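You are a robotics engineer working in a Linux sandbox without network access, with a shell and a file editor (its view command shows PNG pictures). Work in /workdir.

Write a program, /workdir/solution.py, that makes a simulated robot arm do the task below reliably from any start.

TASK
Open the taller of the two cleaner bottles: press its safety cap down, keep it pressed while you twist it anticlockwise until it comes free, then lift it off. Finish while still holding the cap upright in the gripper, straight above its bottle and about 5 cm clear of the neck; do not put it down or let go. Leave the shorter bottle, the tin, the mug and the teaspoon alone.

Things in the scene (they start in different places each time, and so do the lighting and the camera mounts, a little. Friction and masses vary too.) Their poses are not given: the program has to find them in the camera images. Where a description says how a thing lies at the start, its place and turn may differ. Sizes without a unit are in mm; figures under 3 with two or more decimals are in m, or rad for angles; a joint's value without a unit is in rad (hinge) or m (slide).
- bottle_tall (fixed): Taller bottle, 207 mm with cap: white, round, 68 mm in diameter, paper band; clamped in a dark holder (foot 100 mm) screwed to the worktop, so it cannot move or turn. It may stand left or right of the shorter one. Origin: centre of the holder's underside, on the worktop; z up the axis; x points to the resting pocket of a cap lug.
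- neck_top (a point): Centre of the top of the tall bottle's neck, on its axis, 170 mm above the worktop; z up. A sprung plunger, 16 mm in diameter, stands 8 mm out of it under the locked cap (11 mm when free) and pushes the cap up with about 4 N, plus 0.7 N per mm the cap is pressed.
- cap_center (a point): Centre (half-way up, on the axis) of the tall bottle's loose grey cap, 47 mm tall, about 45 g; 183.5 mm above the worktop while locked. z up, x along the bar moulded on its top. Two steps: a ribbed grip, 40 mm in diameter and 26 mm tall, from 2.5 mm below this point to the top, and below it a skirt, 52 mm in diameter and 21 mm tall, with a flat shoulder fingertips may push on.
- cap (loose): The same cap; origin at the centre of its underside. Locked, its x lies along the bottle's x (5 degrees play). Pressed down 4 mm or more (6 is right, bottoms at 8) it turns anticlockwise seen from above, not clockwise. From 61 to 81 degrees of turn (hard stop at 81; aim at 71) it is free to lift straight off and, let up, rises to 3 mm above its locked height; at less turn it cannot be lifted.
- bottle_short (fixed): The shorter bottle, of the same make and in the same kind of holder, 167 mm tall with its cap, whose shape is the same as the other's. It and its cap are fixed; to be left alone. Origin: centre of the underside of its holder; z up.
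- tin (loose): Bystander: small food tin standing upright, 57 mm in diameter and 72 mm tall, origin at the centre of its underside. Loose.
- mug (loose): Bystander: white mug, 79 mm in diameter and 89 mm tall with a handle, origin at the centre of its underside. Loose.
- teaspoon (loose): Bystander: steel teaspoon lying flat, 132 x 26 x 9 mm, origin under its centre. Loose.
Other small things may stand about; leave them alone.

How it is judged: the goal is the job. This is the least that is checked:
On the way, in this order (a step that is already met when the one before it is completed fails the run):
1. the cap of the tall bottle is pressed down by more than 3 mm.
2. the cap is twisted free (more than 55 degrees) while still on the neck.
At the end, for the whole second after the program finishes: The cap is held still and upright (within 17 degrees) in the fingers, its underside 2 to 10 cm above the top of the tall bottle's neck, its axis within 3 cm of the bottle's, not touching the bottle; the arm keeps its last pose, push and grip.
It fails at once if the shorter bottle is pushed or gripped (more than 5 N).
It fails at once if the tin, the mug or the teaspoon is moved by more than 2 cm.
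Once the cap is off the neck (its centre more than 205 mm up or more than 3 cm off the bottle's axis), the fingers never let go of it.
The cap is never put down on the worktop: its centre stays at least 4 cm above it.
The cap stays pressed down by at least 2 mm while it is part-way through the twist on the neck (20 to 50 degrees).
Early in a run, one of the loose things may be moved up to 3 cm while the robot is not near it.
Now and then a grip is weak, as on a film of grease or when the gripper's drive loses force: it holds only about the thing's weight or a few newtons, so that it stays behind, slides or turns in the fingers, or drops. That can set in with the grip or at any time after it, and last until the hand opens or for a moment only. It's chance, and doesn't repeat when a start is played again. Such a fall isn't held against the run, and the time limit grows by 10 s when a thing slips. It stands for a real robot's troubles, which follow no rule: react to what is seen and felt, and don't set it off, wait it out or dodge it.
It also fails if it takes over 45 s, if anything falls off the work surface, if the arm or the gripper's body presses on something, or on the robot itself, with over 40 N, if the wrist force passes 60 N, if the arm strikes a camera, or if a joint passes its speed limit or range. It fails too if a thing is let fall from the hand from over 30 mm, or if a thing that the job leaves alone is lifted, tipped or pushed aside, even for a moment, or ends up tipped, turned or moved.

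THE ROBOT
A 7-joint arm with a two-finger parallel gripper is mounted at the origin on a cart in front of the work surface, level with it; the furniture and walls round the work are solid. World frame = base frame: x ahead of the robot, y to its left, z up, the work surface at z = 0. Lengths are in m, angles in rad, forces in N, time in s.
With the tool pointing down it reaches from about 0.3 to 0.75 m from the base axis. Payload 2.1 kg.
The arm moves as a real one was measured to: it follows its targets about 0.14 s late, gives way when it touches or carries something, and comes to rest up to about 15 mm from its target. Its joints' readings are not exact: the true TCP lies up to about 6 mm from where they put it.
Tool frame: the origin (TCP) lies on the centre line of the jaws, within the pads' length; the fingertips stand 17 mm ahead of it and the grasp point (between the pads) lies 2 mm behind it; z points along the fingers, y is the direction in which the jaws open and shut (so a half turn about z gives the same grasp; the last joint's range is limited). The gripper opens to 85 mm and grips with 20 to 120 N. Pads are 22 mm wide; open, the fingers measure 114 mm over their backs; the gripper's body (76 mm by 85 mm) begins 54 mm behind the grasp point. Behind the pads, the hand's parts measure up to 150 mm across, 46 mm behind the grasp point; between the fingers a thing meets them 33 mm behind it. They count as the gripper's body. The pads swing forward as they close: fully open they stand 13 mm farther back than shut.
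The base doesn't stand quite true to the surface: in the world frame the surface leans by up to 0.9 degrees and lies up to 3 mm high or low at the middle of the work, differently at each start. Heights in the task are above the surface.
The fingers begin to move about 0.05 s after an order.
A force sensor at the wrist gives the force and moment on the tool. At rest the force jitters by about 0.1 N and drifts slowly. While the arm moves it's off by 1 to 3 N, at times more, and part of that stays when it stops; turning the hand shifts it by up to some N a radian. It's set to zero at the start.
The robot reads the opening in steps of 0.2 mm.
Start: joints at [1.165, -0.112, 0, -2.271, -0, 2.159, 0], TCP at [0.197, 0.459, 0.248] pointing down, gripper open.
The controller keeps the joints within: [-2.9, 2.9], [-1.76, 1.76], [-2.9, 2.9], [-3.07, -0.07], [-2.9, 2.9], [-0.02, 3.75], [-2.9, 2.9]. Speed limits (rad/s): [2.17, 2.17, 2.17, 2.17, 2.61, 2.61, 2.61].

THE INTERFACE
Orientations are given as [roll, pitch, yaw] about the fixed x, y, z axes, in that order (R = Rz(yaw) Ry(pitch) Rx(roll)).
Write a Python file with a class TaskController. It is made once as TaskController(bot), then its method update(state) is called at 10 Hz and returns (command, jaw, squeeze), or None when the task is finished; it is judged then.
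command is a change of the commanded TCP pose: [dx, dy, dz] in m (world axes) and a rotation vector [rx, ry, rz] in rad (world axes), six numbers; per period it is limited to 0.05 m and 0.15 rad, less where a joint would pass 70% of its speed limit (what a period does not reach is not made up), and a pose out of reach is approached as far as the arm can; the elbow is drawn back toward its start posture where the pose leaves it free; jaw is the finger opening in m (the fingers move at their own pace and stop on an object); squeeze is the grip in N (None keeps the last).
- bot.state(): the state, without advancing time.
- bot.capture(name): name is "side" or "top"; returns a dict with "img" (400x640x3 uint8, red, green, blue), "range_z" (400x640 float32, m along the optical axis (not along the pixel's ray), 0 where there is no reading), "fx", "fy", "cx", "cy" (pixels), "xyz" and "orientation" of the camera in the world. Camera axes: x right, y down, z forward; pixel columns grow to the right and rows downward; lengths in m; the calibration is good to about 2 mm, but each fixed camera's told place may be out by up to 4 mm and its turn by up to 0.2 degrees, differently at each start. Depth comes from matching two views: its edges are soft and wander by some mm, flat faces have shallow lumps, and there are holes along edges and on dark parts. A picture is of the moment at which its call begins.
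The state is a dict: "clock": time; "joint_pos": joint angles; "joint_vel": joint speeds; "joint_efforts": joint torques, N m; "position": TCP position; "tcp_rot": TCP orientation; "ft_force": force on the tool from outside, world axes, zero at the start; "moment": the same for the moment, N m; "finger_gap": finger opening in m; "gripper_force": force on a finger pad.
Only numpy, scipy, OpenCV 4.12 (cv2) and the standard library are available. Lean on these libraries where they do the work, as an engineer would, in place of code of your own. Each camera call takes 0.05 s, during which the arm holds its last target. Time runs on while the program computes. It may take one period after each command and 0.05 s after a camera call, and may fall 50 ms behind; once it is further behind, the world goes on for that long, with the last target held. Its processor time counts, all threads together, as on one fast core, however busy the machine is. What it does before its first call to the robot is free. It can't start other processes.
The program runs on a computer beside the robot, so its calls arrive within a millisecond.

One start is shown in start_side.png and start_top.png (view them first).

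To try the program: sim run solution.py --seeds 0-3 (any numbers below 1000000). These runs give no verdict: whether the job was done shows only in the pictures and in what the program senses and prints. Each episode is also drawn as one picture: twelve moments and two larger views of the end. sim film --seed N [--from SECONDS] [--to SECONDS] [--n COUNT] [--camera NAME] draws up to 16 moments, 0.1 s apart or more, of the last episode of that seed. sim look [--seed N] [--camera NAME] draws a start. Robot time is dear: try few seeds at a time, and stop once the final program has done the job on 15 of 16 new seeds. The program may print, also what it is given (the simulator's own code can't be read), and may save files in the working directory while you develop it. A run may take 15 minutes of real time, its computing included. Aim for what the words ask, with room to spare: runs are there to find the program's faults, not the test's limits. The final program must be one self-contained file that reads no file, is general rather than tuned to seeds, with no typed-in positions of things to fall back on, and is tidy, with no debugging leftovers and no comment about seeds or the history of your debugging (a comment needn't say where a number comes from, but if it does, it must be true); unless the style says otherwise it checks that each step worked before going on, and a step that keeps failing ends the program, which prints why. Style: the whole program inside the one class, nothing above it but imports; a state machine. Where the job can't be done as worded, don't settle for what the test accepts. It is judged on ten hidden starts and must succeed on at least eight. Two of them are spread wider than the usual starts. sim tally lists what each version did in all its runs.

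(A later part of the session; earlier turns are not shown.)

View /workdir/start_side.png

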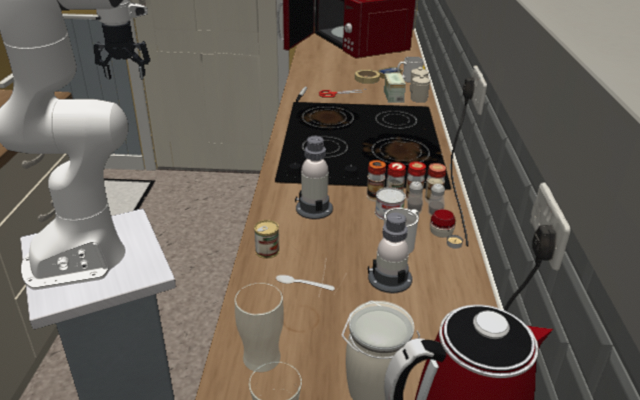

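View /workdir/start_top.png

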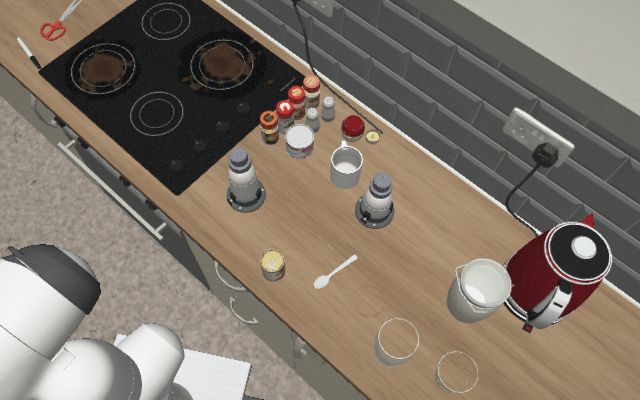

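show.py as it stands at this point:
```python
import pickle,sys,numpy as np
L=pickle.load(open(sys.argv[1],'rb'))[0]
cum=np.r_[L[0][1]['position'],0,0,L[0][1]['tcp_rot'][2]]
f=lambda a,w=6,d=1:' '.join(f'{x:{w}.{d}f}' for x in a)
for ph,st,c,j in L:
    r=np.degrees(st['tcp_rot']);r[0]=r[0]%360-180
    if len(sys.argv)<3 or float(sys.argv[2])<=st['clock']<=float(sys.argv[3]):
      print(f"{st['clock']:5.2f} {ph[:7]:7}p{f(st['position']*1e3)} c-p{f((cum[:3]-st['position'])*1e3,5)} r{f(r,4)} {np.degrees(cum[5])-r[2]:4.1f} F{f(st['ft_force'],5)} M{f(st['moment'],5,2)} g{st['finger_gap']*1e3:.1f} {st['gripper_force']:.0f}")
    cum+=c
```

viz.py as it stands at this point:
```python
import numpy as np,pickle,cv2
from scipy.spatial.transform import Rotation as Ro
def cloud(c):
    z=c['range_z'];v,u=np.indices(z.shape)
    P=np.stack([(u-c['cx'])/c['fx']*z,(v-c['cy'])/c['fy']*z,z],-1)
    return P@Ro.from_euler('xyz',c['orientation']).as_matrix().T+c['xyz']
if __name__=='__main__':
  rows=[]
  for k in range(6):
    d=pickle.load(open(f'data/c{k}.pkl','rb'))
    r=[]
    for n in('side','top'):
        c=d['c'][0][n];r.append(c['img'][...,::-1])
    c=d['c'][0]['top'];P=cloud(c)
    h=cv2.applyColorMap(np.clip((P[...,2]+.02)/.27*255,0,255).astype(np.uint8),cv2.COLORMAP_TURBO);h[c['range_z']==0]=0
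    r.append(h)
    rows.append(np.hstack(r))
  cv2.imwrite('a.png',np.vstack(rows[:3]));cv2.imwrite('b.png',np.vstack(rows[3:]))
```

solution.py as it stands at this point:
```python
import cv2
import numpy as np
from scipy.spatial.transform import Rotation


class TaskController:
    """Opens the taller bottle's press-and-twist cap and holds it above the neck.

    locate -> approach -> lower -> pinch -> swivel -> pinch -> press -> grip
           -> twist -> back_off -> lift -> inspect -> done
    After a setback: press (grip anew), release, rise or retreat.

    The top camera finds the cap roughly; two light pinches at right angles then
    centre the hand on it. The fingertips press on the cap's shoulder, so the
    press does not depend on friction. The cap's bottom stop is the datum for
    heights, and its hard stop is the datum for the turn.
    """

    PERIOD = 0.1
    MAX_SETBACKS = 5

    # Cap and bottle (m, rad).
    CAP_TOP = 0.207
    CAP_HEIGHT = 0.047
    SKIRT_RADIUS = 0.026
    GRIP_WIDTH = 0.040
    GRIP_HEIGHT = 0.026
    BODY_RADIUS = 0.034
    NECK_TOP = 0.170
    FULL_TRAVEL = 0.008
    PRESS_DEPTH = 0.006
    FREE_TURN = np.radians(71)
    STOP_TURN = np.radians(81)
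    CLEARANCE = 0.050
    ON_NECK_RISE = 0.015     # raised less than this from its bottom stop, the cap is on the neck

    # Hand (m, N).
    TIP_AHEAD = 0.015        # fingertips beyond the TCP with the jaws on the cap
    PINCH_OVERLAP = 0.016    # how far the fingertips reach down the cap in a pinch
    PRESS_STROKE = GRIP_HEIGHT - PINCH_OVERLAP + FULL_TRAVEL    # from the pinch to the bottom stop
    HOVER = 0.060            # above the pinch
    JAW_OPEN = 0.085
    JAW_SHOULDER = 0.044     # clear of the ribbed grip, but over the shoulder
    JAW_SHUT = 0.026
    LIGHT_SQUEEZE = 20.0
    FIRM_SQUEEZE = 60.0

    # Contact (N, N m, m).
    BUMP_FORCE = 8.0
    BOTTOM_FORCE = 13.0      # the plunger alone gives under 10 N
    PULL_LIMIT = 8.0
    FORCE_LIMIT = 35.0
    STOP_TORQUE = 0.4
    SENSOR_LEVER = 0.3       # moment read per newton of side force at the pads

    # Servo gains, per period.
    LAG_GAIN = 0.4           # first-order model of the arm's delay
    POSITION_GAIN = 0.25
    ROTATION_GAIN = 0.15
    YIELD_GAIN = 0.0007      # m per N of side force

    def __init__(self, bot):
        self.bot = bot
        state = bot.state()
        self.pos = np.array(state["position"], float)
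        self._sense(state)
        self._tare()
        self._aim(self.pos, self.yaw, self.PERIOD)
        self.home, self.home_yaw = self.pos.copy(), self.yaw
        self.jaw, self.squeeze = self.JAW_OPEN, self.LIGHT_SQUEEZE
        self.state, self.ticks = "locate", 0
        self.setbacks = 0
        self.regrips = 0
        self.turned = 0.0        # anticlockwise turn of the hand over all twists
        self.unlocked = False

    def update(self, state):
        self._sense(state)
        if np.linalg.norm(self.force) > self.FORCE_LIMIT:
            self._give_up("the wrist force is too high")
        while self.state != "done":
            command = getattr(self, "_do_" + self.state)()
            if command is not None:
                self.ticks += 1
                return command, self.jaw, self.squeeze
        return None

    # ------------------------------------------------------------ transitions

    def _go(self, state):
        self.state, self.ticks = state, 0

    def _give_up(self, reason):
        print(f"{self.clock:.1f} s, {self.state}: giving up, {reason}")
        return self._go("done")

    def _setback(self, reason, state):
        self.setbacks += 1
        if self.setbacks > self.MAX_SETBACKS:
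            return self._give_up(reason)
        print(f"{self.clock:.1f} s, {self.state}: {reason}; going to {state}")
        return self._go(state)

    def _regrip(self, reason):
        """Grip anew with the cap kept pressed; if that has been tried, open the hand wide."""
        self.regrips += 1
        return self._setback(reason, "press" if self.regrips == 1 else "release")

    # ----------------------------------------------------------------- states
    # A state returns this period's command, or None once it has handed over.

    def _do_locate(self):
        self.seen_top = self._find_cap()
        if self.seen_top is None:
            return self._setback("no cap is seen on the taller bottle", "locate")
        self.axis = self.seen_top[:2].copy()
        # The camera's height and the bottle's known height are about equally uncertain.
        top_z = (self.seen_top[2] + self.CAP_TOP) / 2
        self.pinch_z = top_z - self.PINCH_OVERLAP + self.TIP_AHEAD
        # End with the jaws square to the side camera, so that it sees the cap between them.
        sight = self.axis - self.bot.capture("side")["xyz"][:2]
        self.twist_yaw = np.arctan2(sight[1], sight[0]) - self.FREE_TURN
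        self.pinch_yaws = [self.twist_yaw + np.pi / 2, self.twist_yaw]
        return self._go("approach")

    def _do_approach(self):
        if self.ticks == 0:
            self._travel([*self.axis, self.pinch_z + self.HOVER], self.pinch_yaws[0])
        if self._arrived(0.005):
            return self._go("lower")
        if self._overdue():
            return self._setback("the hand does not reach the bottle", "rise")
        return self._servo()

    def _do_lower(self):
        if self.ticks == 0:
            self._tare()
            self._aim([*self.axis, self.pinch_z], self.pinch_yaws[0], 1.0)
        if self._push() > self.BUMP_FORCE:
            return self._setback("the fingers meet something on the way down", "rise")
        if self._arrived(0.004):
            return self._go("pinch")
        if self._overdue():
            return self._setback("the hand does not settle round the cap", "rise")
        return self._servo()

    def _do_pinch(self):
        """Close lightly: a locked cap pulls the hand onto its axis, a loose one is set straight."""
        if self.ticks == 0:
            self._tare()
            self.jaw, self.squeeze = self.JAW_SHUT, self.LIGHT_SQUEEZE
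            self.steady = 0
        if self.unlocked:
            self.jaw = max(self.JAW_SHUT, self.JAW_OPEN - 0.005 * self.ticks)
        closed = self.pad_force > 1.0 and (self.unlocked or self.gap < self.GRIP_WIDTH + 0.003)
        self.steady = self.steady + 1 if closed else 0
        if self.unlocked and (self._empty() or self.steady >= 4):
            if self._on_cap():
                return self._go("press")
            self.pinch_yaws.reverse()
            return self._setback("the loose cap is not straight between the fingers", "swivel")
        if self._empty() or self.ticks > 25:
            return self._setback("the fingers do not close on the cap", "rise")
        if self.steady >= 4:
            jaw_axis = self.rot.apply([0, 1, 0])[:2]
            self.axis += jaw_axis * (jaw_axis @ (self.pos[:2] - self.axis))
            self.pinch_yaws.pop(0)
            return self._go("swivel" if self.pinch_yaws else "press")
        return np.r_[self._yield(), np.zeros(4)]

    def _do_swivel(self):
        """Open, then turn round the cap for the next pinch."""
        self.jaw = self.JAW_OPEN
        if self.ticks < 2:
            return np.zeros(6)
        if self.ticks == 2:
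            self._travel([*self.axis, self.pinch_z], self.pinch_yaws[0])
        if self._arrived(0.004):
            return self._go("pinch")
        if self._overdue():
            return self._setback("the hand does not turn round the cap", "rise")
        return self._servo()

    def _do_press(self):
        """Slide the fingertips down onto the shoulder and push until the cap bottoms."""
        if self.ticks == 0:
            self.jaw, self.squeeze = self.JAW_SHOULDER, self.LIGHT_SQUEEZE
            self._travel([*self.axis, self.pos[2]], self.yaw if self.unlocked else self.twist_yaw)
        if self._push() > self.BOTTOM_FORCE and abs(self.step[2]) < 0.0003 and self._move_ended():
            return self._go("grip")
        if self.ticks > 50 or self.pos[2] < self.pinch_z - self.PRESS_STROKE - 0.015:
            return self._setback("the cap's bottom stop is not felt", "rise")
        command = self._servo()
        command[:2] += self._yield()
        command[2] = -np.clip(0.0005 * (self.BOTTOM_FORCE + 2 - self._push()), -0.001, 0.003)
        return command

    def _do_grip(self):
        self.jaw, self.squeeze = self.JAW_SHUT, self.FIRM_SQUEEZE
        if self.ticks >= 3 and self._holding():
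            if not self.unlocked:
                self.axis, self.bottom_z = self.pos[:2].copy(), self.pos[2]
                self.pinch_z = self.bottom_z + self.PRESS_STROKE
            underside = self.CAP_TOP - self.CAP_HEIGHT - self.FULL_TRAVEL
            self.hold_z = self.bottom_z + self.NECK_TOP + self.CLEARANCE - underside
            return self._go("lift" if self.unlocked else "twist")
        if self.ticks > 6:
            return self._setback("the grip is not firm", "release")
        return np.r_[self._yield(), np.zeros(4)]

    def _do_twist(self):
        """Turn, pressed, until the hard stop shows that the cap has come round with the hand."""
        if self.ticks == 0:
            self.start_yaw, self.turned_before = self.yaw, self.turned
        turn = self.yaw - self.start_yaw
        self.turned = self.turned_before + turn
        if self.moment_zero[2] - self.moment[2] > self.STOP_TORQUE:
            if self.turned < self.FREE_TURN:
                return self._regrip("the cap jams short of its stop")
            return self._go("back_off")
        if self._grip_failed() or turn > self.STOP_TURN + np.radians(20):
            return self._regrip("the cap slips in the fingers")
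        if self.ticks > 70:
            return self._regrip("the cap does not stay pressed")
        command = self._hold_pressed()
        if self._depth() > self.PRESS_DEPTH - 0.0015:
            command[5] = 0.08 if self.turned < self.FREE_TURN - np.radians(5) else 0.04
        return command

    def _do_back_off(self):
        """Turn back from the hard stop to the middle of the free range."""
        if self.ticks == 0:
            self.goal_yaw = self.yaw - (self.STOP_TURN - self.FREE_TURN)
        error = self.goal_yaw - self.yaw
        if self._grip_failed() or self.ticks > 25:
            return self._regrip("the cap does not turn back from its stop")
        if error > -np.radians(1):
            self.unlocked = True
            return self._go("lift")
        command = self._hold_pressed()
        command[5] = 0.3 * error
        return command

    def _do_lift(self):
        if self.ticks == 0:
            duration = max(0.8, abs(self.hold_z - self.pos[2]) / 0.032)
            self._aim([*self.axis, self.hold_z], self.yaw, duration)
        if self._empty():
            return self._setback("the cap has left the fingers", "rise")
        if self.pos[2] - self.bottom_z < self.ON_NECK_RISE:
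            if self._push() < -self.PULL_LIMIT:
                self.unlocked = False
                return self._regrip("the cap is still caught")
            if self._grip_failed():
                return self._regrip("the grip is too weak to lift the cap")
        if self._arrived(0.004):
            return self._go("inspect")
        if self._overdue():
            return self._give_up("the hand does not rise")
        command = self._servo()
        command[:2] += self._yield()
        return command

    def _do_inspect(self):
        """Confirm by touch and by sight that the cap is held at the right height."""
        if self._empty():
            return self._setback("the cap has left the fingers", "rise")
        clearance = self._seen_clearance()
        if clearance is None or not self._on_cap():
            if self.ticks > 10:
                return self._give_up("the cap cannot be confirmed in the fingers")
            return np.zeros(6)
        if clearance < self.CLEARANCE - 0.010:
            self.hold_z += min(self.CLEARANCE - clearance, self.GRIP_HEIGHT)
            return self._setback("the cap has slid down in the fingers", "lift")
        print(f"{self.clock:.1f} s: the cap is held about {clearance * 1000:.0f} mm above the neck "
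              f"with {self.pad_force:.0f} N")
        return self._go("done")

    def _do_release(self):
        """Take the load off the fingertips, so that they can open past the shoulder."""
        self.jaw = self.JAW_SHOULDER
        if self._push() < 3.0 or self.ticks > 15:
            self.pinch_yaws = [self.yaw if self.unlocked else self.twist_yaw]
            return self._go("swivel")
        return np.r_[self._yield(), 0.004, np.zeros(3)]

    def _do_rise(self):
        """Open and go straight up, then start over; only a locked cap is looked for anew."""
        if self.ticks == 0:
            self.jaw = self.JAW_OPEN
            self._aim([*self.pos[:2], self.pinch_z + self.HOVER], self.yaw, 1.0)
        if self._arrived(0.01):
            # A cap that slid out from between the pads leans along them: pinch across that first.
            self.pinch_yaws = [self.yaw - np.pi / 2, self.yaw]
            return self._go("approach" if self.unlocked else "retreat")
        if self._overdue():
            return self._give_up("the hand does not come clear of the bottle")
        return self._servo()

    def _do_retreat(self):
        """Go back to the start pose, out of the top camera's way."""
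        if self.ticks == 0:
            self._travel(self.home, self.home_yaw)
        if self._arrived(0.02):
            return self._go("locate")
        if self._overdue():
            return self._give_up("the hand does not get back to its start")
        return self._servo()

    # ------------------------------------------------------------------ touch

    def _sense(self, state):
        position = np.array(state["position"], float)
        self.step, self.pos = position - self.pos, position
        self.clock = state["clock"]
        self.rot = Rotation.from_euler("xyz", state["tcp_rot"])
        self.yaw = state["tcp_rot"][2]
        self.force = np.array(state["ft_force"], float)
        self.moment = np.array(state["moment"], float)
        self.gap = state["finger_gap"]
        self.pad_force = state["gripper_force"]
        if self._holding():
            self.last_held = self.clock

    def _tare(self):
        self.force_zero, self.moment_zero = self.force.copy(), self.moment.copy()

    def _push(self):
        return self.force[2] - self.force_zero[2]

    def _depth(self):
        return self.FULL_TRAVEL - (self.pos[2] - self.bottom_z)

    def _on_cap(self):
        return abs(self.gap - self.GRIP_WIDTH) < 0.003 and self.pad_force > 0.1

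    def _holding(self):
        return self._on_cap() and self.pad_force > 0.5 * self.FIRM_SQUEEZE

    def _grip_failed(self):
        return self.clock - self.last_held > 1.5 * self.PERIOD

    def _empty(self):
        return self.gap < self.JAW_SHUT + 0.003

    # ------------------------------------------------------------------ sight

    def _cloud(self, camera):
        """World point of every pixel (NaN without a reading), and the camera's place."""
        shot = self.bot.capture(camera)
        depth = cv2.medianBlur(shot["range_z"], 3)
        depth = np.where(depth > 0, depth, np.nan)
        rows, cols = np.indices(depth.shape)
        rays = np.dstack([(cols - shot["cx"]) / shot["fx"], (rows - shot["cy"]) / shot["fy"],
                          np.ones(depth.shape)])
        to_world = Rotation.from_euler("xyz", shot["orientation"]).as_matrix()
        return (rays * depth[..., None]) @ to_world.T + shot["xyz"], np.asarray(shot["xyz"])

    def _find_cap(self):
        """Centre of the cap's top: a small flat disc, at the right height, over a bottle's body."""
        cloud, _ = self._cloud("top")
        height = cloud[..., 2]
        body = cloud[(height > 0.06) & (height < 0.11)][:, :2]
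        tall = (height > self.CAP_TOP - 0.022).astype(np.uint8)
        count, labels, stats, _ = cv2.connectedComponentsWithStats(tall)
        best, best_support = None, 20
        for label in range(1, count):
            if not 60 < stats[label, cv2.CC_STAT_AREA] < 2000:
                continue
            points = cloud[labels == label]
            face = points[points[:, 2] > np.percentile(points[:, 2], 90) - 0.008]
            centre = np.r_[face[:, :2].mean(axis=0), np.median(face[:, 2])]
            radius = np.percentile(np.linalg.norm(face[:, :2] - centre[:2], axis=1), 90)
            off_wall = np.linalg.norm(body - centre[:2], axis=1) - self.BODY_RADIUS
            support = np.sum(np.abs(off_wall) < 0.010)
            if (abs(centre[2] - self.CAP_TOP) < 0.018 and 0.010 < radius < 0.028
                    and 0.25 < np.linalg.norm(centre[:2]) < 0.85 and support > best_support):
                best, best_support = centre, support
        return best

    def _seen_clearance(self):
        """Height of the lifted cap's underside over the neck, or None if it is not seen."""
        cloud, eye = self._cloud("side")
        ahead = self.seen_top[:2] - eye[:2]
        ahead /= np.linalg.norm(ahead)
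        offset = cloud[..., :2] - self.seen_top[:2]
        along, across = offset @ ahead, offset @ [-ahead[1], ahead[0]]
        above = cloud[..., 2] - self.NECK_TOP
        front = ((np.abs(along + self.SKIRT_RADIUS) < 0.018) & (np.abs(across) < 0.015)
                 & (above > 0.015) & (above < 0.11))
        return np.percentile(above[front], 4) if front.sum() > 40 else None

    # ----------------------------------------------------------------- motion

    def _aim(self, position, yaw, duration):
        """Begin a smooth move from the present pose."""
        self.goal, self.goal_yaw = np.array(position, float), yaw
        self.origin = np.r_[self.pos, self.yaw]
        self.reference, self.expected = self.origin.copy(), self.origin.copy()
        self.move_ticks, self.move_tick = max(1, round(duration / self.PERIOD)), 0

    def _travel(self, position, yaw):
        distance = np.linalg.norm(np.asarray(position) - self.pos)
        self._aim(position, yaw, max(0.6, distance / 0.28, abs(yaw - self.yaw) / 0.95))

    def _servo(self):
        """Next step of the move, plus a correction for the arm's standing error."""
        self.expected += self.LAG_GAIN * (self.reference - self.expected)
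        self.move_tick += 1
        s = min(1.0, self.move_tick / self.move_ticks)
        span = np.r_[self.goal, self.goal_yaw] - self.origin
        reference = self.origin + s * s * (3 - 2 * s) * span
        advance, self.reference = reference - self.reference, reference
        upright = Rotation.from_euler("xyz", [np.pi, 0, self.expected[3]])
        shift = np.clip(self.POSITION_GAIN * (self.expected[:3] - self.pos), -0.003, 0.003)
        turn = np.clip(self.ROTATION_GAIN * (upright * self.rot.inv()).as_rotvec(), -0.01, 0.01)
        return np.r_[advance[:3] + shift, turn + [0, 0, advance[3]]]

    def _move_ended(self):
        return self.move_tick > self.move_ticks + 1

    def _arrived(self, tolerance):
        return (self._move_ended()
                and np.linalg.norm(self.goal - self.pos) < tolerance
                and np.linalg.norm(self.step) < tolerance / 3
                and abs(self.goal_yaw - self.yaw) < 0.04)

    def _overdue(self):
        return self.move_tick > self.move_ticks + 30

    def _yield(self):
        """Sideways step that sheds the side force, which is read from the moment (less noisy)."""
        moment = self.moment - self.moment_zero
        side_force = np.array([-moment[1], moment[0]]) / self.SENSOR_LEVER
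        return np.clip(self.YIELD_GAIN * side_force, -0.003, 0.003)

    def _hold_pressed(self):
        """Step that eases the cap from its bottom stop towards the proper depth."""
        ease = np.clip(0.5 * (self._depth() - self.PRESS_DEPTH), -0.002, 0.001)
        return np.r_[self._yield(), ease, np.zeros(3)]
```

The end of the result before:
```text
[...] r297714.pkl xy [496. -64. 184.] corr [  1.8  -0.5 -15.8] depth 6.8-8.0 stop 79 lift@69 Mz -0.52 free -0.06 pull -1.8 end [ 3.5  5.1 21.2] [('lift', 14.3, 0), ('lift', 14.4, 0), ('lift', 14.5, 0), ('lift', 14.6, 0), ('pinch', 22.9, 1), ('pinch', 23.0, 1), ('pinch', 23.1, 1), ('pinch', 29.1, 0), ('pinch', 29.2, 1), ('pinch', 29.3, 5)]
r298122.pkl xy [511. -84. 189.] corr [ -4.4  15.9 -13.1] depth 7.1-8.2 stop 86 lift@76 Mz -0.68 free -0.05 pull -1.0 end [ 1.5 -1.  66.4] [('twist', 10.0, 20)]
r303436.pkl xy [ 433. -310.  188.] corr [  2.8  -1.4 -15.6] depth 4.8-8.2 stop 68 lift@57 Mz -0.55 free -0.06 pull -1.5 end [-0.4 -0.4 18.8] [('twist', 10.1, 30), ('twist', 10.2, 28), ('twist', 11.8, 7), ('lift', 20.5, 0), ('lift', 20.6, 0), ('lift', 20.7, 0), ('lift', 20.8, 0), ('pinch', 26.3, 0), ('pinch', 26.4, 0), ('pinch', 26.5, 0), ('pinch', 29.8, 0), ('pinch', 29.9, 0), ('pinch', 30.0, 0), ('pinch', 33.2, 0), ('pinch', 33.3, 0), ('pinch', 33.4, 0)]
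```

```bash
cd /workdir; python3 show.py data/r298122.pkl 9.4 10.4; python3 show.py data/r296232.pkl 9 9.8;python3 show.py data/r296232.pkl 22.9 23.8; python3 show.py data/r303436.pkl 9.6 12.1;  python3 show.py data/r297714.pkl 19 19.9; python3 - <<'E'
from viz import *
o=[]
for f in('296232','297714','303436'):
    L,C=pickle.load(open(f'data/r{f}.pkl','rb'))
    r=[]
    for ph,st,cs in (C+C[-1:]*3)[:3]:
      for n,c in cs.items():
        q=Ro.from_euler('xyz',c['orientation']).inv().apply([*C[0][1]['position'][:2],.19]-c['xyz']);u=int(q[0]/q[2]*c['fx']+c['cx']);vv=int(q[1]/q[2]*c['fy']+c['cy'])
        r.append(cv2.resize(c['img'][vv-40:vv+40,u-32:u+32,::-1],None,fx=5,fy=5,interpolation=cv2.INTER_CUBIC))
    o.append(np.hstack(r))
cv2.imwrite('a.png',np.vstack(o))
E
```

View /workdir/a.png

```text
 9.40 press  p 510.8  -86.1  189.6 c-p  0.5  -4.4 -19.3 r-0.2 -0.1 -7.3 -1.0 F -3.4   0.7  10.1 M 0.63  0.94  0.05 g44.1 5
 9.50 press  p 510.8  -86.1  188.5 c-p -0.4  -4.1 -20.6 r-0.2 -0.3 -7.3 -1.0 F -3.8   0.7  11.4 M 0.63  0.95  0.04 g44.1 6
 9.60 grip   p 510.8  -86.1  188.3 c-p -1.3  -3.9 -22.2 r-0.2 -0.3 -7.3 -1.0 F -6.8   1.5  17.1 M 0.83  1.76  0.07 g44.1 9
 9.70 grip   p 511.2  -84.1  189.1 c-p -4.8  -4.1 -23.0 r-0.0 -0.4 -7.2 -1.1 F-10.4  -2.8  21.4 M-1.22  2.93  0.17 g38.7 52
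 9.80 grip   p 511.1  -84.2  189.1 c-p -7.6  -7.0 -23.0 r-0.2 -0.5 -7.2 -1.1 F -5.1   1.6  17.9 M 0.83  1.40  0.08 g38.5 62
 9.90 twist  p 511.2  -84.3  189.1 c-p-10.8  -5.2 -23.0 r-0.2 -0.6 -7.2 -1.1 F -4.2   2.9  17.4 M 1.30  1.04  0.02 g38.5 67
10.00 twist  p 511.8  -84.2  188.9 c-p-13.6  -2.4 -21.8 r-0.2 -0.9 -7.0  3.3 F -2.4  -0.2  16.4 M 0.34  0.59 -0.02 g39.6 20
10.10 press  p 512.4  -84.2  188.9 c-p-15.5  -1.8 -20.8 r-0.2 -1.2 -4.9  5.7 F  0.3   0.1  15.1 M 0.46  0.15 -0.02 g39.6 18
10.20 press  p 512.3  -84.2  188.3 c-p-15.6  -0.9 -20.1 r-0.3 -1.4 -2.0  2.7 F  0.4  -3.0  16.4 M-0.53 -0.13 -0.01 g43.7 9
10.30 press  p 512.4  -84.6  188.3 c-p-15.4  -2.0 -19.4 r-0.4 -1.5 -1.0  0.8 F  0.2  -1.1  13.3 M 0.07 -0.11 -0.00 g44.1 7
10.40 press  p 512.3  -84.7  188.3 c-p-15.3  -1.9 -20.3 r-0.4 -1.5 -1.0 -0.4 F  0.6   0.2  13.4 M 0.48 -0.18 -0.01 g44.1 7
 9.00 press  p 423.2  -70.7  186.8 c-p -3.0   4.0 -19.1 r 0.1 -0.7 -2.3 -1.0 F -2.3   0.4  12.7 M 0.18  0.74  0.01 g44.1 8
 9.10 grip   p 423.2  -70.7  186.7 c-p -4.5   4.3 -20.2 r 0.1 -0.7 -2.3 -1.0 F -3.5   0.6  14.5 M 0.26  1.07  0.02 g44.1 8
 9.20 grip   p 424.0  -69.4  187.4 c-p -7.7   3.5 -21.0 r 0.2 -0.9 -2.3 -1.0 F -8.1  -1.2  23.3 M-0.37  2.49  0.07 g38.7 56
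 9.30 grip   p 424.1  -69.0  187.5 c-p-10.8   2.1 -21.1 r 0.1 -0.9 -2.2 -1.0 F -3.0  -0.7  16.5 M-0.12  0.95  0.01 g38.5 63
 9.40 twist  p 424.2  -69.0  187.5 c-p-12.9   1.7 -21.1 r 0.1 -1.0 -2.2 -1.0 F -2.7   0.0  17.2 M 0.12  0.75 -0.00 g38.5 65
 9.50 twist  p 424.4  -69.0  187.2 c-p-14.7   1.9 -19.7 r 0.1 -1.1 -2.0  3.4 F -0.8   0.7  15.2 M 0.15  0.23 -0.03 g40.0 9
 9.60 press  p 424.6  -69.1  187.1 c-p-15.3   2.2 -18.6 r 0.1 -1.2  0.2  5.7 F  0.1   0.3  13.1 M 0.12  0.02 -0.02 g41.0 7
 9.70 press  p 424.4  -69.3  186.9 c-p-15.0   2.5 -19.4 r-0.0 -1.2  3.0  2.7 F  1.2  -0.9  11.3 M-0.24 -0.44 -0.00 g43.7 5
 9.80 press  p 424.4  -69.5  186.6 c-p-13.9   2.1 -21.2 r-0.0 -1.3  4.0  0.9 F  0.1  -0.5  14.7 M-0.06 -0.01 -0.03 g43.9 7
22.90 press  p 426.6  -68.7  186.7 c-p -6.3  -1.3 -21.1 r 0.2 -0.9 -16.6 -0.5 F -3.3   1.2  14.8 M 0.28  1.01 -0.02 g44.1 7
23.00 grip   p 426.6  -68.7  186.6 c-p -9.0  -0.9 -21.1 r 0.2 -0.9 -16.6 -0.5 F -3.0   1.3  15.0 M 0.28  0.91 -0.02 g44.1 7
23.10 grip   p 427.1  -69.0  187.4 c-p-11.4  -0.2 -21.9 r 0.1 -1.1 -16.6 -0.5 F -5.4   4.4  22.3 M 1.17  1.77  0.00 g38.7 55
23.20 grip   p 427.0  -68.8  187.5 c-p-14.3   2.2 -21.9 r 0.1 -1.1 -16.5 -0.6 F -2.9   0.2  17.2 M-0.01  0.85 -0.00 g38.5 65
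23.30 lift   p 427.0  -68.8  187.5 c-p-16.1   2.0 -21.9 r 0.1 -1.1 -16.6 -0.5 F -0.7  -0.1  16.5 M-0.06  0.37 -0.00 g38.5 66
23.40 lift   p 427.0  -68.8  187.2 c-p-16.8   1.7 -21.2 r 0.1 -1.2 -16.6 -0.5 F -0.3  -0.5  16.1 M-0.13  0.15 -0.01 g40.0 10
23.50 releasep 426.6  -68.7  186.9 c-p-16.7   1.2 -19.5 r 0.1 -1.1 -16.6 -0.5 F  0.5   0.3  13.0 M 0.04 -0.01 -0.01 g42.6 6
23.60 releasep 425.8  -69.0  186.9 c-p-15.7   1.4 -15.5 r 0.1 -1.1 -16.6 -0.6 F  0.9  -0.5  11.5 M-0.07  0.02  0.02 g43.5 4
23.70 releasep 425.5  -69.2  187.2 c-p-15.2   1.3 -11.9 r 0.1 -1.1 -16.6 -0.5 F  1.8  -0.4   8.9 M-0.11 -0.49 -0.00 g43.9 4
23.80 releasep 425.5  -69.2  187.3 c-p-13.9   0.9  -7.9 r 0.1 -1.1 -16.6 -0.5 F  2.2  -0.0   8.7 M-0.04 -0.51 -0.01 g43.9 4
 9.60 press  p 432.6 -310.8  187.5 c-p -3.6  -3.1 -19.2 r-0.2 -0.4 -7.3 -0.7 F -2.0   1.1   9.1 M 0.53  0.42  0.00 g44.1 5
 9.70 grip   p 432.7 -310.9  187.4 c-p -4.3  -2.6 -22.0 r-0.2 -0.5 -7.3 -0.7 F -3.2   2.1  14.0 M 0.85  0.79  0.01 g44.1 7
 9.80 grip   p 433.3 -310.4  188.0 c-p -6.5  -1.3 -22.7 r-0.2 -0.5 -7.3 -0.8 F -5.1  -0.3  17.4 M 0.10  1.54 -0.08 g38.5 65
 9.90 grip   p 433.3 -310.3  188.1 c-p -9.5  -1.3 -22.8 r-0.3 -0.6 -7.3 -0.8 F -3.9   2.9  16.9 M 1.07  0.98  0.02 g38.3 70
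10.00 twist  p 433.3 -310.3  188.2 c-p-11.6   1.0 -22.8 r-0.3 -0.6 -7.3 -0.8 F -3.0   2.6  17.2 M 1.04  0.70 -0.01 g38.3 67
10.10 twist  p 433.4 -310.2  188.0 c-p-13.1   3.1 -21.6 r-0.3 -0.7 -7.1  3.6 F -1.9   1.0  15.3 M 0.57  0.45 -0.05 g39.4 30
10.20 twist  p 434.0 -310.2  188.0 c-p-14.6   4.3 -20.6 r-0.5 -0.9 -4.9  6.0 F -1.0   0.6  15.0 M 0.35  0.18 -0.06 g39.4 28
10.30 press  p 434.3 -309.9  188.1 c-p-15.2   4.7 -19.7 r-0.7 -1.1 -1.2  6.9 F -0.5   0.3  14.1 M 0.27  0.08 -0.04 g39.4 28
10.40 press  p 434.0 -309.9  187.5 c-p-14.9   5.1 -19.8 r-0.9 -1.2  2.2  3.0 F  0.8  -1.5  13.4 M-0.30 -0.37 -0.00 g43.7 7
10.50 press  p 434.1 -310.1  187.5 c-p-14.0   4.4 -20.7 r-0.9 -1.2  3.2  0.4 F  0.1  -0.8  13.1 M-0.07 -0.09 -0.01 g43.9 7
10.60 press  p 434.0 -310.2  187.5 c-p-13.7   4.1 -21.9 r-0.9 -1.2  3.2 -1.6 F  0.4  -0.3  13.3 M 0.17 -0.23 -0.01 g43.9 7
10.70 press  p 434.0 -310.2  187.5 c-p-13.2   4.4 -22.9 r-0.9 -1.2  2.4 -2.9 F -0.8   0.1  14.1 M 0.35  0.21  0.03 g43.9 7
10.80 press  p 433.8 -310.4  187.4 c-p-13.5   5.1 -23.5 r-0.9 -1.3  0.9 -3.1 F -1.3   0.6  15.4 M 0.42  0.36  0.02 g44.1 8
10.90 press  p 433.6 -310.4  187.4 c-p-14.1   6.0 -23.5 r-0.8 -1.3 -0.6 -2.7 F -1.1  -0.0  16.6 M 0.32  0.29  0.02 g44.1 8
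11.00 press  p 433.4 -310.4  187.3 c-p-14.4   6.6 -22.8 r-0.8 -1.3 -1.7 -2.1 F -1.3   0.3  16.8 M 0.24  0.21  0.02 g44.1 9
11.10 grip   p 433.2 -310.4  187.3 c-p-14.5   7.1 -22.0 r-0.7 -1.2 -2.6 -1.8 F -0.9  -0.2  17.3 M 0.10  0.05  0.02 g44.1 8
11.20 grip   p 433.3 -309.7  188.1 c-p-14.5   6.5 -22.8 r-0.7 -1.2 -3.1 -1.3 F -1.3  -1.7  16.0 M-0.40  0.36 -0.10 g38.5 57
11.30 grip   p 433.2 -309.5  188.2 c-p-15.0   5.1 -23.0 r-0.7 -1.2 -3.4 -1.0 F  0.3  -0.4  14.0 M 0.15 -0.29  0.00 g38.5 65
11.40 twist  p 433.2 -309.5  188.2 c-p-14.1   5.3 -23.0 r-0.7 -1.2 -3.4 -0.9 F  0.1  -0.3  14.0 M 0.14 -0.18  0.01 g38.5 65
11.50 twist  p 433.2 -309.4  188.2 c-p-13.5   5.4 -22.0 r-0.7 -1.2 -3.3  3.5 F -0.4  -1.2  13.8 M-0.14 -0.13 -0.05 g38.5 65
11.60 twist  p 433.3 -309.2  188.2 c-p-13.2   4.7 -21.0 r-0.8 -1.1 -1.1  5.9 F -0.2  -1.7  14.7 M-0.17 -0.18 -0.05 g38.5 65
11.70 twist  p 433.6 -308.9  188.3 c-p-12.8   3.8 -20.0 r-0.9 -1.0  2.5  6.9 F  0.6  -1.7  11.2 M-0.21 -0.17 -0.02 g38.7 52
11.80 twist  p 433.3 -308.7  188.1 c-p-11.9   2.9 -18.8 r-1.0 -0.8  6.8  7.2 F -0.2  -1.0  12.0 M-0.09  0.03 -0.01 g40.0 7
11.90 releasep 433.1 -308.8  188.0 c-p-11.6   2.6 -17.8 r-1.0 -0.7 11.2  7.3 F -0.8  -0.3  12.4 M 0.01  0.04 -0.02 g40.4 6
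12.00 releasep 432.9 -308.9  188.0 c-p-11.3   2.6 -13.7 r-1.1 -0.5 15.0  3.6 F  1.2  -0.4   8.0 M-0.25 -0.26  0.01 g43.7 4
12.10 releasep 432.7 -308.9  187.9 c-p-10.3   1.8  -9.7 r-1.1 -0.5 16.6  2.0 F  0.7  -1.3   8.6 M-0.21 -0.24  0.00 g43.9 4
19.00 pinch  p 494.4  -63.8  198.9 c-p  4.5   1.5   4.9 r 0.0  0.2 -25.0 -1.3 F -0.5   0.0   0.2 M 0.09  0.11 -0.00 g85.1 0
19.20 pinch  p 494.5  -64.2  199.0 c-p  4.4   1.9   4.7 r 0.0  0.2 -25.0 -1.3 F -0.0   0.0  -0.2 M 0.10  0.07 -0.00 g85.1 0
19.30 pinch  p 494.5  -64.3  199.0 c-p  4.5   2.1   4.7 r 0.1  0.2 -25.0 -1.2 F -0.2   0.1  -0.0 M 0.11  0.07 -0.00 g80.6 0
19.40 pinch  p 495.3  -63.5  199.6 c-p  3.9   1.3   4.1 r 0.2  0.2 -25.1 -1.2 F -0.5   2.3   4.3 M 1.06  0.20  0.04 g75.4 2
19.50 pinch  p 497.2  -61.8  201.3 c-p  1.7   1.8   2.5 r 0.4 -0.0 -25.0 -1.2 F -0.4   3.4   3.8 M 1.08  0.10  0.04 g70.5 2
19.60 pinch  p 498.6  -59.5  202.3 c-p  0.4   1.8   1.4 r 0.6 -0.1 -25.0 -1.3 F -0.3   2.7   5.0 M 1.12  0.14  0.05 g65.6 3
19.70 swivel p 499.7  -56.8  203.2 c-p -0.8   1.6   0.6 r 0.7 -0.2 -25.0 -1.3 F -0.7   2.9   5.6 M 1.14  0.11  0.04 g60.5 3
19.80 swivel p 500.1  -55.1  203.5 c-p -1.2  -0.2   0.3 r 0.7 -0.2 -25.0 -1.2 F -0.0   0.2   0.1 M 0.16  0.08  0.01 g65.8 0
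19.90 swivel p 500.0  -55.6  203.4 c-p -1.1   0.3   0.4 r 0.7 -0.2 -25.1 -1.2 F -0.0  -0.1  -0.5 M 0.08  0.09  0.01 g79.5 0
```

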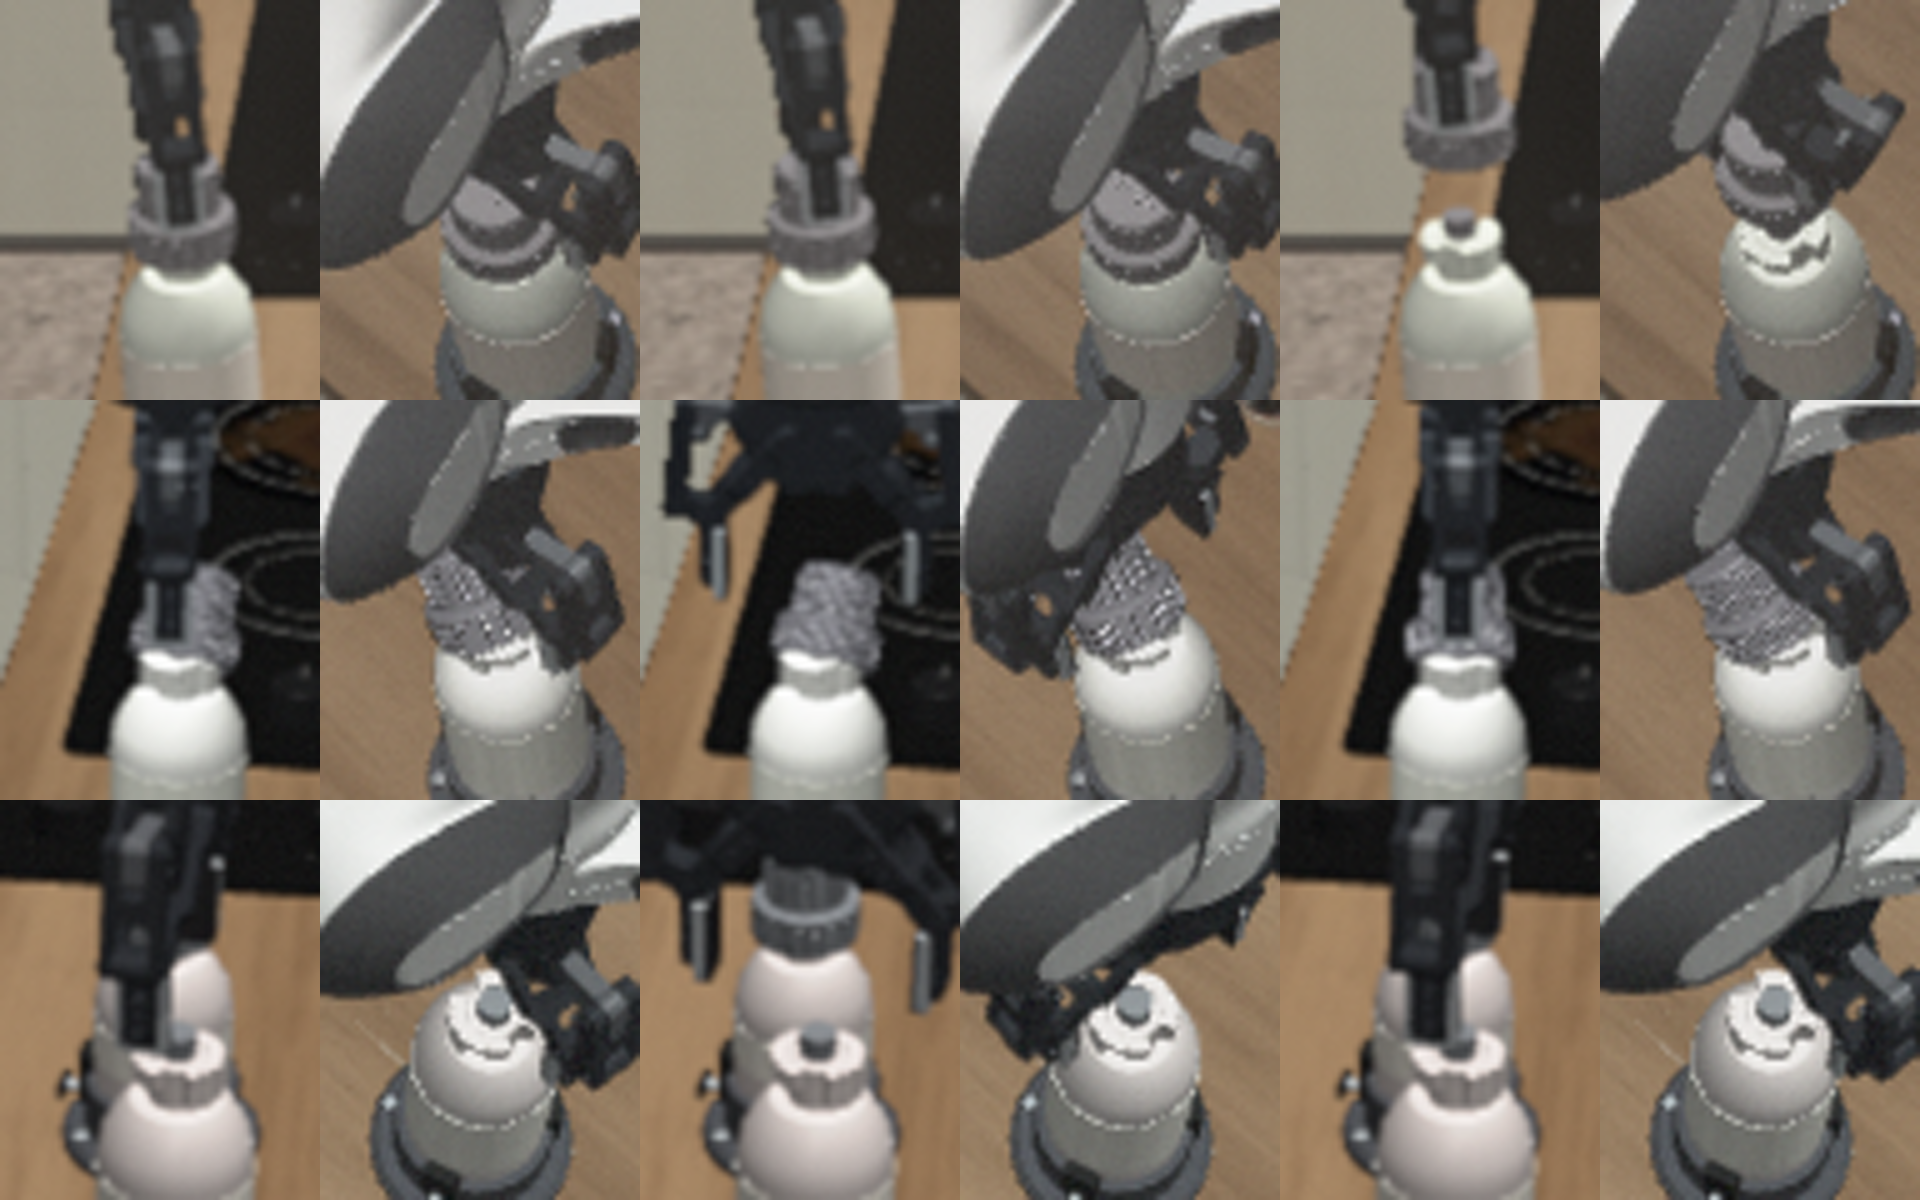

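```bash
cd /workdir; python3 - <<'E'
s=open('solution.py').read()
def rep(a,b,n=1):
    global s
    assert s.count(a)==n,a
    s=s.replace(a,b)
a=s.index('    def _do_pinch');b=s.index('    def _do_swivel')
s=s[:a]+'''    def _do_pinch(self):
        """Close lightly and let the locked cap pull the hand onto its axis."""
        if self.ticks == 0:
            self._tare()
            self.jaw, self.squeeze = self.JAW_SHUT, self.LIGHT_SQUEEZE
            self.steady = 0
        # A pinch with the pads' edges reads narrower than the cap, but centres the hand as well.
        closed = self.pad_force > 1.0 and self.gap < self.GRIP_WIDTH + 0.003
        self.steady = self.steady + 1 if closed else 0
        if self._empty() or self.ticks > 20:
            return self._setback("the fingers do not close on the cap", "rise")
        if self.steady >= 4:
            jaw_axis = self.rot.apply([0, 1, 0])[:2]
            self.axis += jaw_axis * (jaw_axis @ (self.pos[:2] - self.axis))
            self.pinch_yaws.pop(0)
            return self._go("swivel" if self.pinch_yaws else "press")
        return np.r_[self._yield(), np.zeros(4)]

    def _do_catch(self):
        """Close slowly to set a loose cap straight, rising as the pads swing down."""
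        if self.ticks == 0:
            self._tare()
            self._aim([*self.axis, self.pinch_z], self.yaw, 0.9)
            self.squeeze = self.LIGHT_SQUEEZE
        self.jaw = max(self.JAW_SHUT, self.JAW_OPEN - 0.005 * self.ticks)
        if self.ticks < 16:
            return self._servo()
        if self._on_cap():
            return self._go("press")
        self.pinch_yaws.pop(0)
        if not self.pinch_yaws:
            return self._give_up("the cap has fallen off the neck, or sits too crooked on it")
        return self._setback("the loose cap is not straight between the fingers", "swivel")

'''+s[b:]
rep('self._aim([*self.axis, self.pinch_z], self.pinch_yaws[0], 1.0)','self._aim(self._closing_point(), self.pinch_yaws[0], 1.0)')
rep('self._travel([*self.axis, self.pinch_z], self.pinch_yaws[0])','self._travel(self._closing_point(), self.pinch_yaws[0])')
rep('return self._go("pinch")','return self._go("catch" if self.unlocked else "pinch")',2)
rep('''    def _aim(self''','''    def _closing_point(self):
        """Where the open hand starts to close: lower for a loose cap, whose rim may hang down."""
        return [*self.axis, self.pinch_z - (self.PAD_SWING if self.unlocked else 0.0)]

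    def _aim(self''')
rep('''    HOVER = 0.060 ''','''    PAD_SWING = 0.013        # how far the pads swing forward as they close
    HOVER = 0.060 ''')
rep("[self.yaw - np.pi / 2, self.yaw]","[self.yaw - np.pi / 2, self.yaw, self.yaw - np.pi / 2]")
rep('''    def _regrip(self, reason):
        """Grip anew with the cap kept pressed; if that has been tried, open the hand wide."""
        self.regrips += 1
        return self._setback(reason, "press" if self.regrips == 1 else "release")
''','''    def _twist_failed(self, reason):
        """Grip anew with the cap kept pressed; if that has been tried, open the hand wide."""
        self.failed_twists += 1
        return self._setback(reason, "press" if self.failed_twists == 1 else "release")
''')
rep("self.regrips = 0","self.failed_twists = 0")
rep('''        if self._grip_failed() or turn > self.STOP_TURN + np.radians(20):
            return self._regrip("the cap slips in the fingers")
''','''        if self._grip_weak():
            return self._setback("the grip has weakened", "press")
        if turn > self.STOP_TURN + np.radians(20):
            return self._regrip("the cap slips in the fingers")
''')
rep('''        if self._grip_failed() or self.ticks > 25:
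''','''        if self._grip_weak():
            return self._setback("the grip has weakened", "press")
        if self.ticks > 25:
''')
rep('self._regrip("the grip is too weak to lift the cap")','self._setback("the grip has weakened", "press")')
s=s.replace('_regrip(','_twist_failed(').replace('_grip_failed','_grip_weak')
rep("MAX_SETBACKS = 5","MAX_SETBACKS = 7")
rep("After a setback: press (grip anew), release, rise or retreat.","After a setback: press (grip anew), release, rise, retreat or catch.")
open('solution.py','w').write(s)
E
sed -i 's/_do_pinch/_do_catch/g' inj.txt
rm -f data/r*; t(){ (cat solution.py wrap.txt; echo "MODE='$1';H=$3"; cat inj.txt) > dev.py; echo "== $1"; sim run dev.py --seeds $2 | grep -v 'drawn\|printed'; };  t drop 25-26 .06; t drop 28-29 .04; cat > cv.py <<'E'
from viz import *
import glob
o=[]
for f in sorted(glob.glob('data/r*')):
    L,C=pickle.load(open(f,'rb'));print(f)
    r=[]
    for ph,st,cs in (C+C[-1:]*3)[:2]+C[-1:]:
      for n,c in cs.items():
        q=Ro.from_euler('xyz',c['orientation']).inv().apply([*C[0][1]['position'][:2],.2]-c['xyz']);u=int(q[0]/q[2]*c['fx']+c['cx']);vv=int(q[1]/q[2]*c['fy']+c['cy'])
        r.append(cv2.resize(c['img'][vv-40:vv+40,u-32:u+32,::-1],None,fx=4,fy=4,interpolation=cv2.INTER_CUBIC))
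    o.append(np.hstack(r))
cv2.imwrite('a.png',np.vstack(o))
E
python3 cv.py
```

View /workdir/a.png

```text
== drop
seed 25: ran (29.6 s)
  peaks (forces smoothed over 0.04 s; joint_speed as a share of its limit): {'wrist_N': 21.84, 'joint_speed': 0.53}
    [0.0 approach] [3.1 lower] [4.3 pinch] [5.0 swivel] [7.1 pinch] [7.8 press] [9.1 grip] [9.4 twist] [11.6 back_off] [12.4 lift] 14.6 s, lift: the cap has left the fingers; going to rise
    [14.6 rise] [15.8 approach] [17.7 lower] [19.0 catch] 20.7 s, catch: the loose cap is not straight between the fingers; going to swivel
    [20.7 swivel] [22.8 catch] 24.5 s, catch: the loose cap is not straight between the fingers; going to swivel
    [24.5 swivel] [26.5 catch] 28.2 s, catch: giving up, the cap has fallen off the neck, or sits too crooked on it
    [28.2 done]
    /workdir/data/r296232.pkl
seed 26: ran (35.2 s)
  peaks (forces smoothed over 0.04 s; joint_speed as a share of its limit): {'wrist_N': 20.57, 'joint_speed': 0.54}
    [0.0 approach] [3.2 lower] [4.4 pinch] [5.1 swivel] [7.2 pinch] [7.9 press] [9.5 grip] [9.8 twist] [11.8 back_off] [12.5 lift] 14.7 s, lift: the cap has left the fingers; going to rise
    [14.7 rise] [15.9 approach] [17.8 lower] 18.8 s, lower: the fingers meet something on the way down; going to rise
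    [18.8 rise] [20.0 approach] [21.9 lower] [23.1 catch] 24.8 s, catch: the loose cap is not straight between the fingers; going to swivel
    [24.8 swivel] [26.9 catch] 28.6 s, catch: the loose cap is not straight between the fingers; going to swivel
    [28.6 swivel] [32.1 catch] 33.8 s, catch: giving up, the cap has fallen off the neck, or sits too crooked on it
    [33.8 done]
    /workdir/data/r297714.pkl
2 run
== drop
seed 28: ran (30.15 s)
  peaks (forces smoothed over 0.04 s; joint_speed as a share of its limit): {'wrist_N': 19.72, 'joint_speed': 0.54}
    [0.0 approach] [3.2 lower] [4.4 pinch] [5.1 swivel] [7.2 pinch] [7.9 press] [9.6 grip] [9.9 twist] [12.0 back_off] [12.8 lift] 14.8 s, lift: the cap has left the fingers; going to rise
    [14.8 rise] [16.0 approach] [17.9 lower] [19.1 catch] 20.8 s, catch: the loose cap is not straight between the fingers; going to swivel
    [20.8 swivel] [22.9 catch] [24.6 press] [26.3 grip] [26.6 lift] [28.7 inspect] 28.7 s: the cap is held about 62 mm above the neck with 57 N
    [28.7 done]
    /workdir/data/r300240.pkl
seed 29: ran (29.1 s)
  peaks (forces smoothed over 0.04 s; joint_speed as a share of its limit): {'wrist_N': 18.58, 'joint_speed': 0.55}
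    [0.0 approach] [3.1 lower] [4.3 pinch] [5.0 swivel] [7.1 pinch] [7.8 press] [9.1 grip] [9.4 twist] [11.5 back_off] [12.3 lift] 14.2 s, lift: the cap has left the fingers; going to rise
    [14.2 rise] [15.4 approach] [17.3 lower] [18.5 catch] 20.2 s, catch: the loose cap is not straight between the fingers; going to swivel
    [20.2 swivel] [22.3 catch] 24.0 s, catch: the loose cap is not straight between the fingers; going to swivel
    [24.0 swivel] [26.0 catch] 27.7 s, catch: giving up, the cap has fallen off the neck, or sits too crooked on it
    [27.7 done]
    /workdir/data/r294972.pkl
2 run
data/r294972.pkl
data/r296232.pkl
data/r297714.pkl
data/r300240.pkl
```

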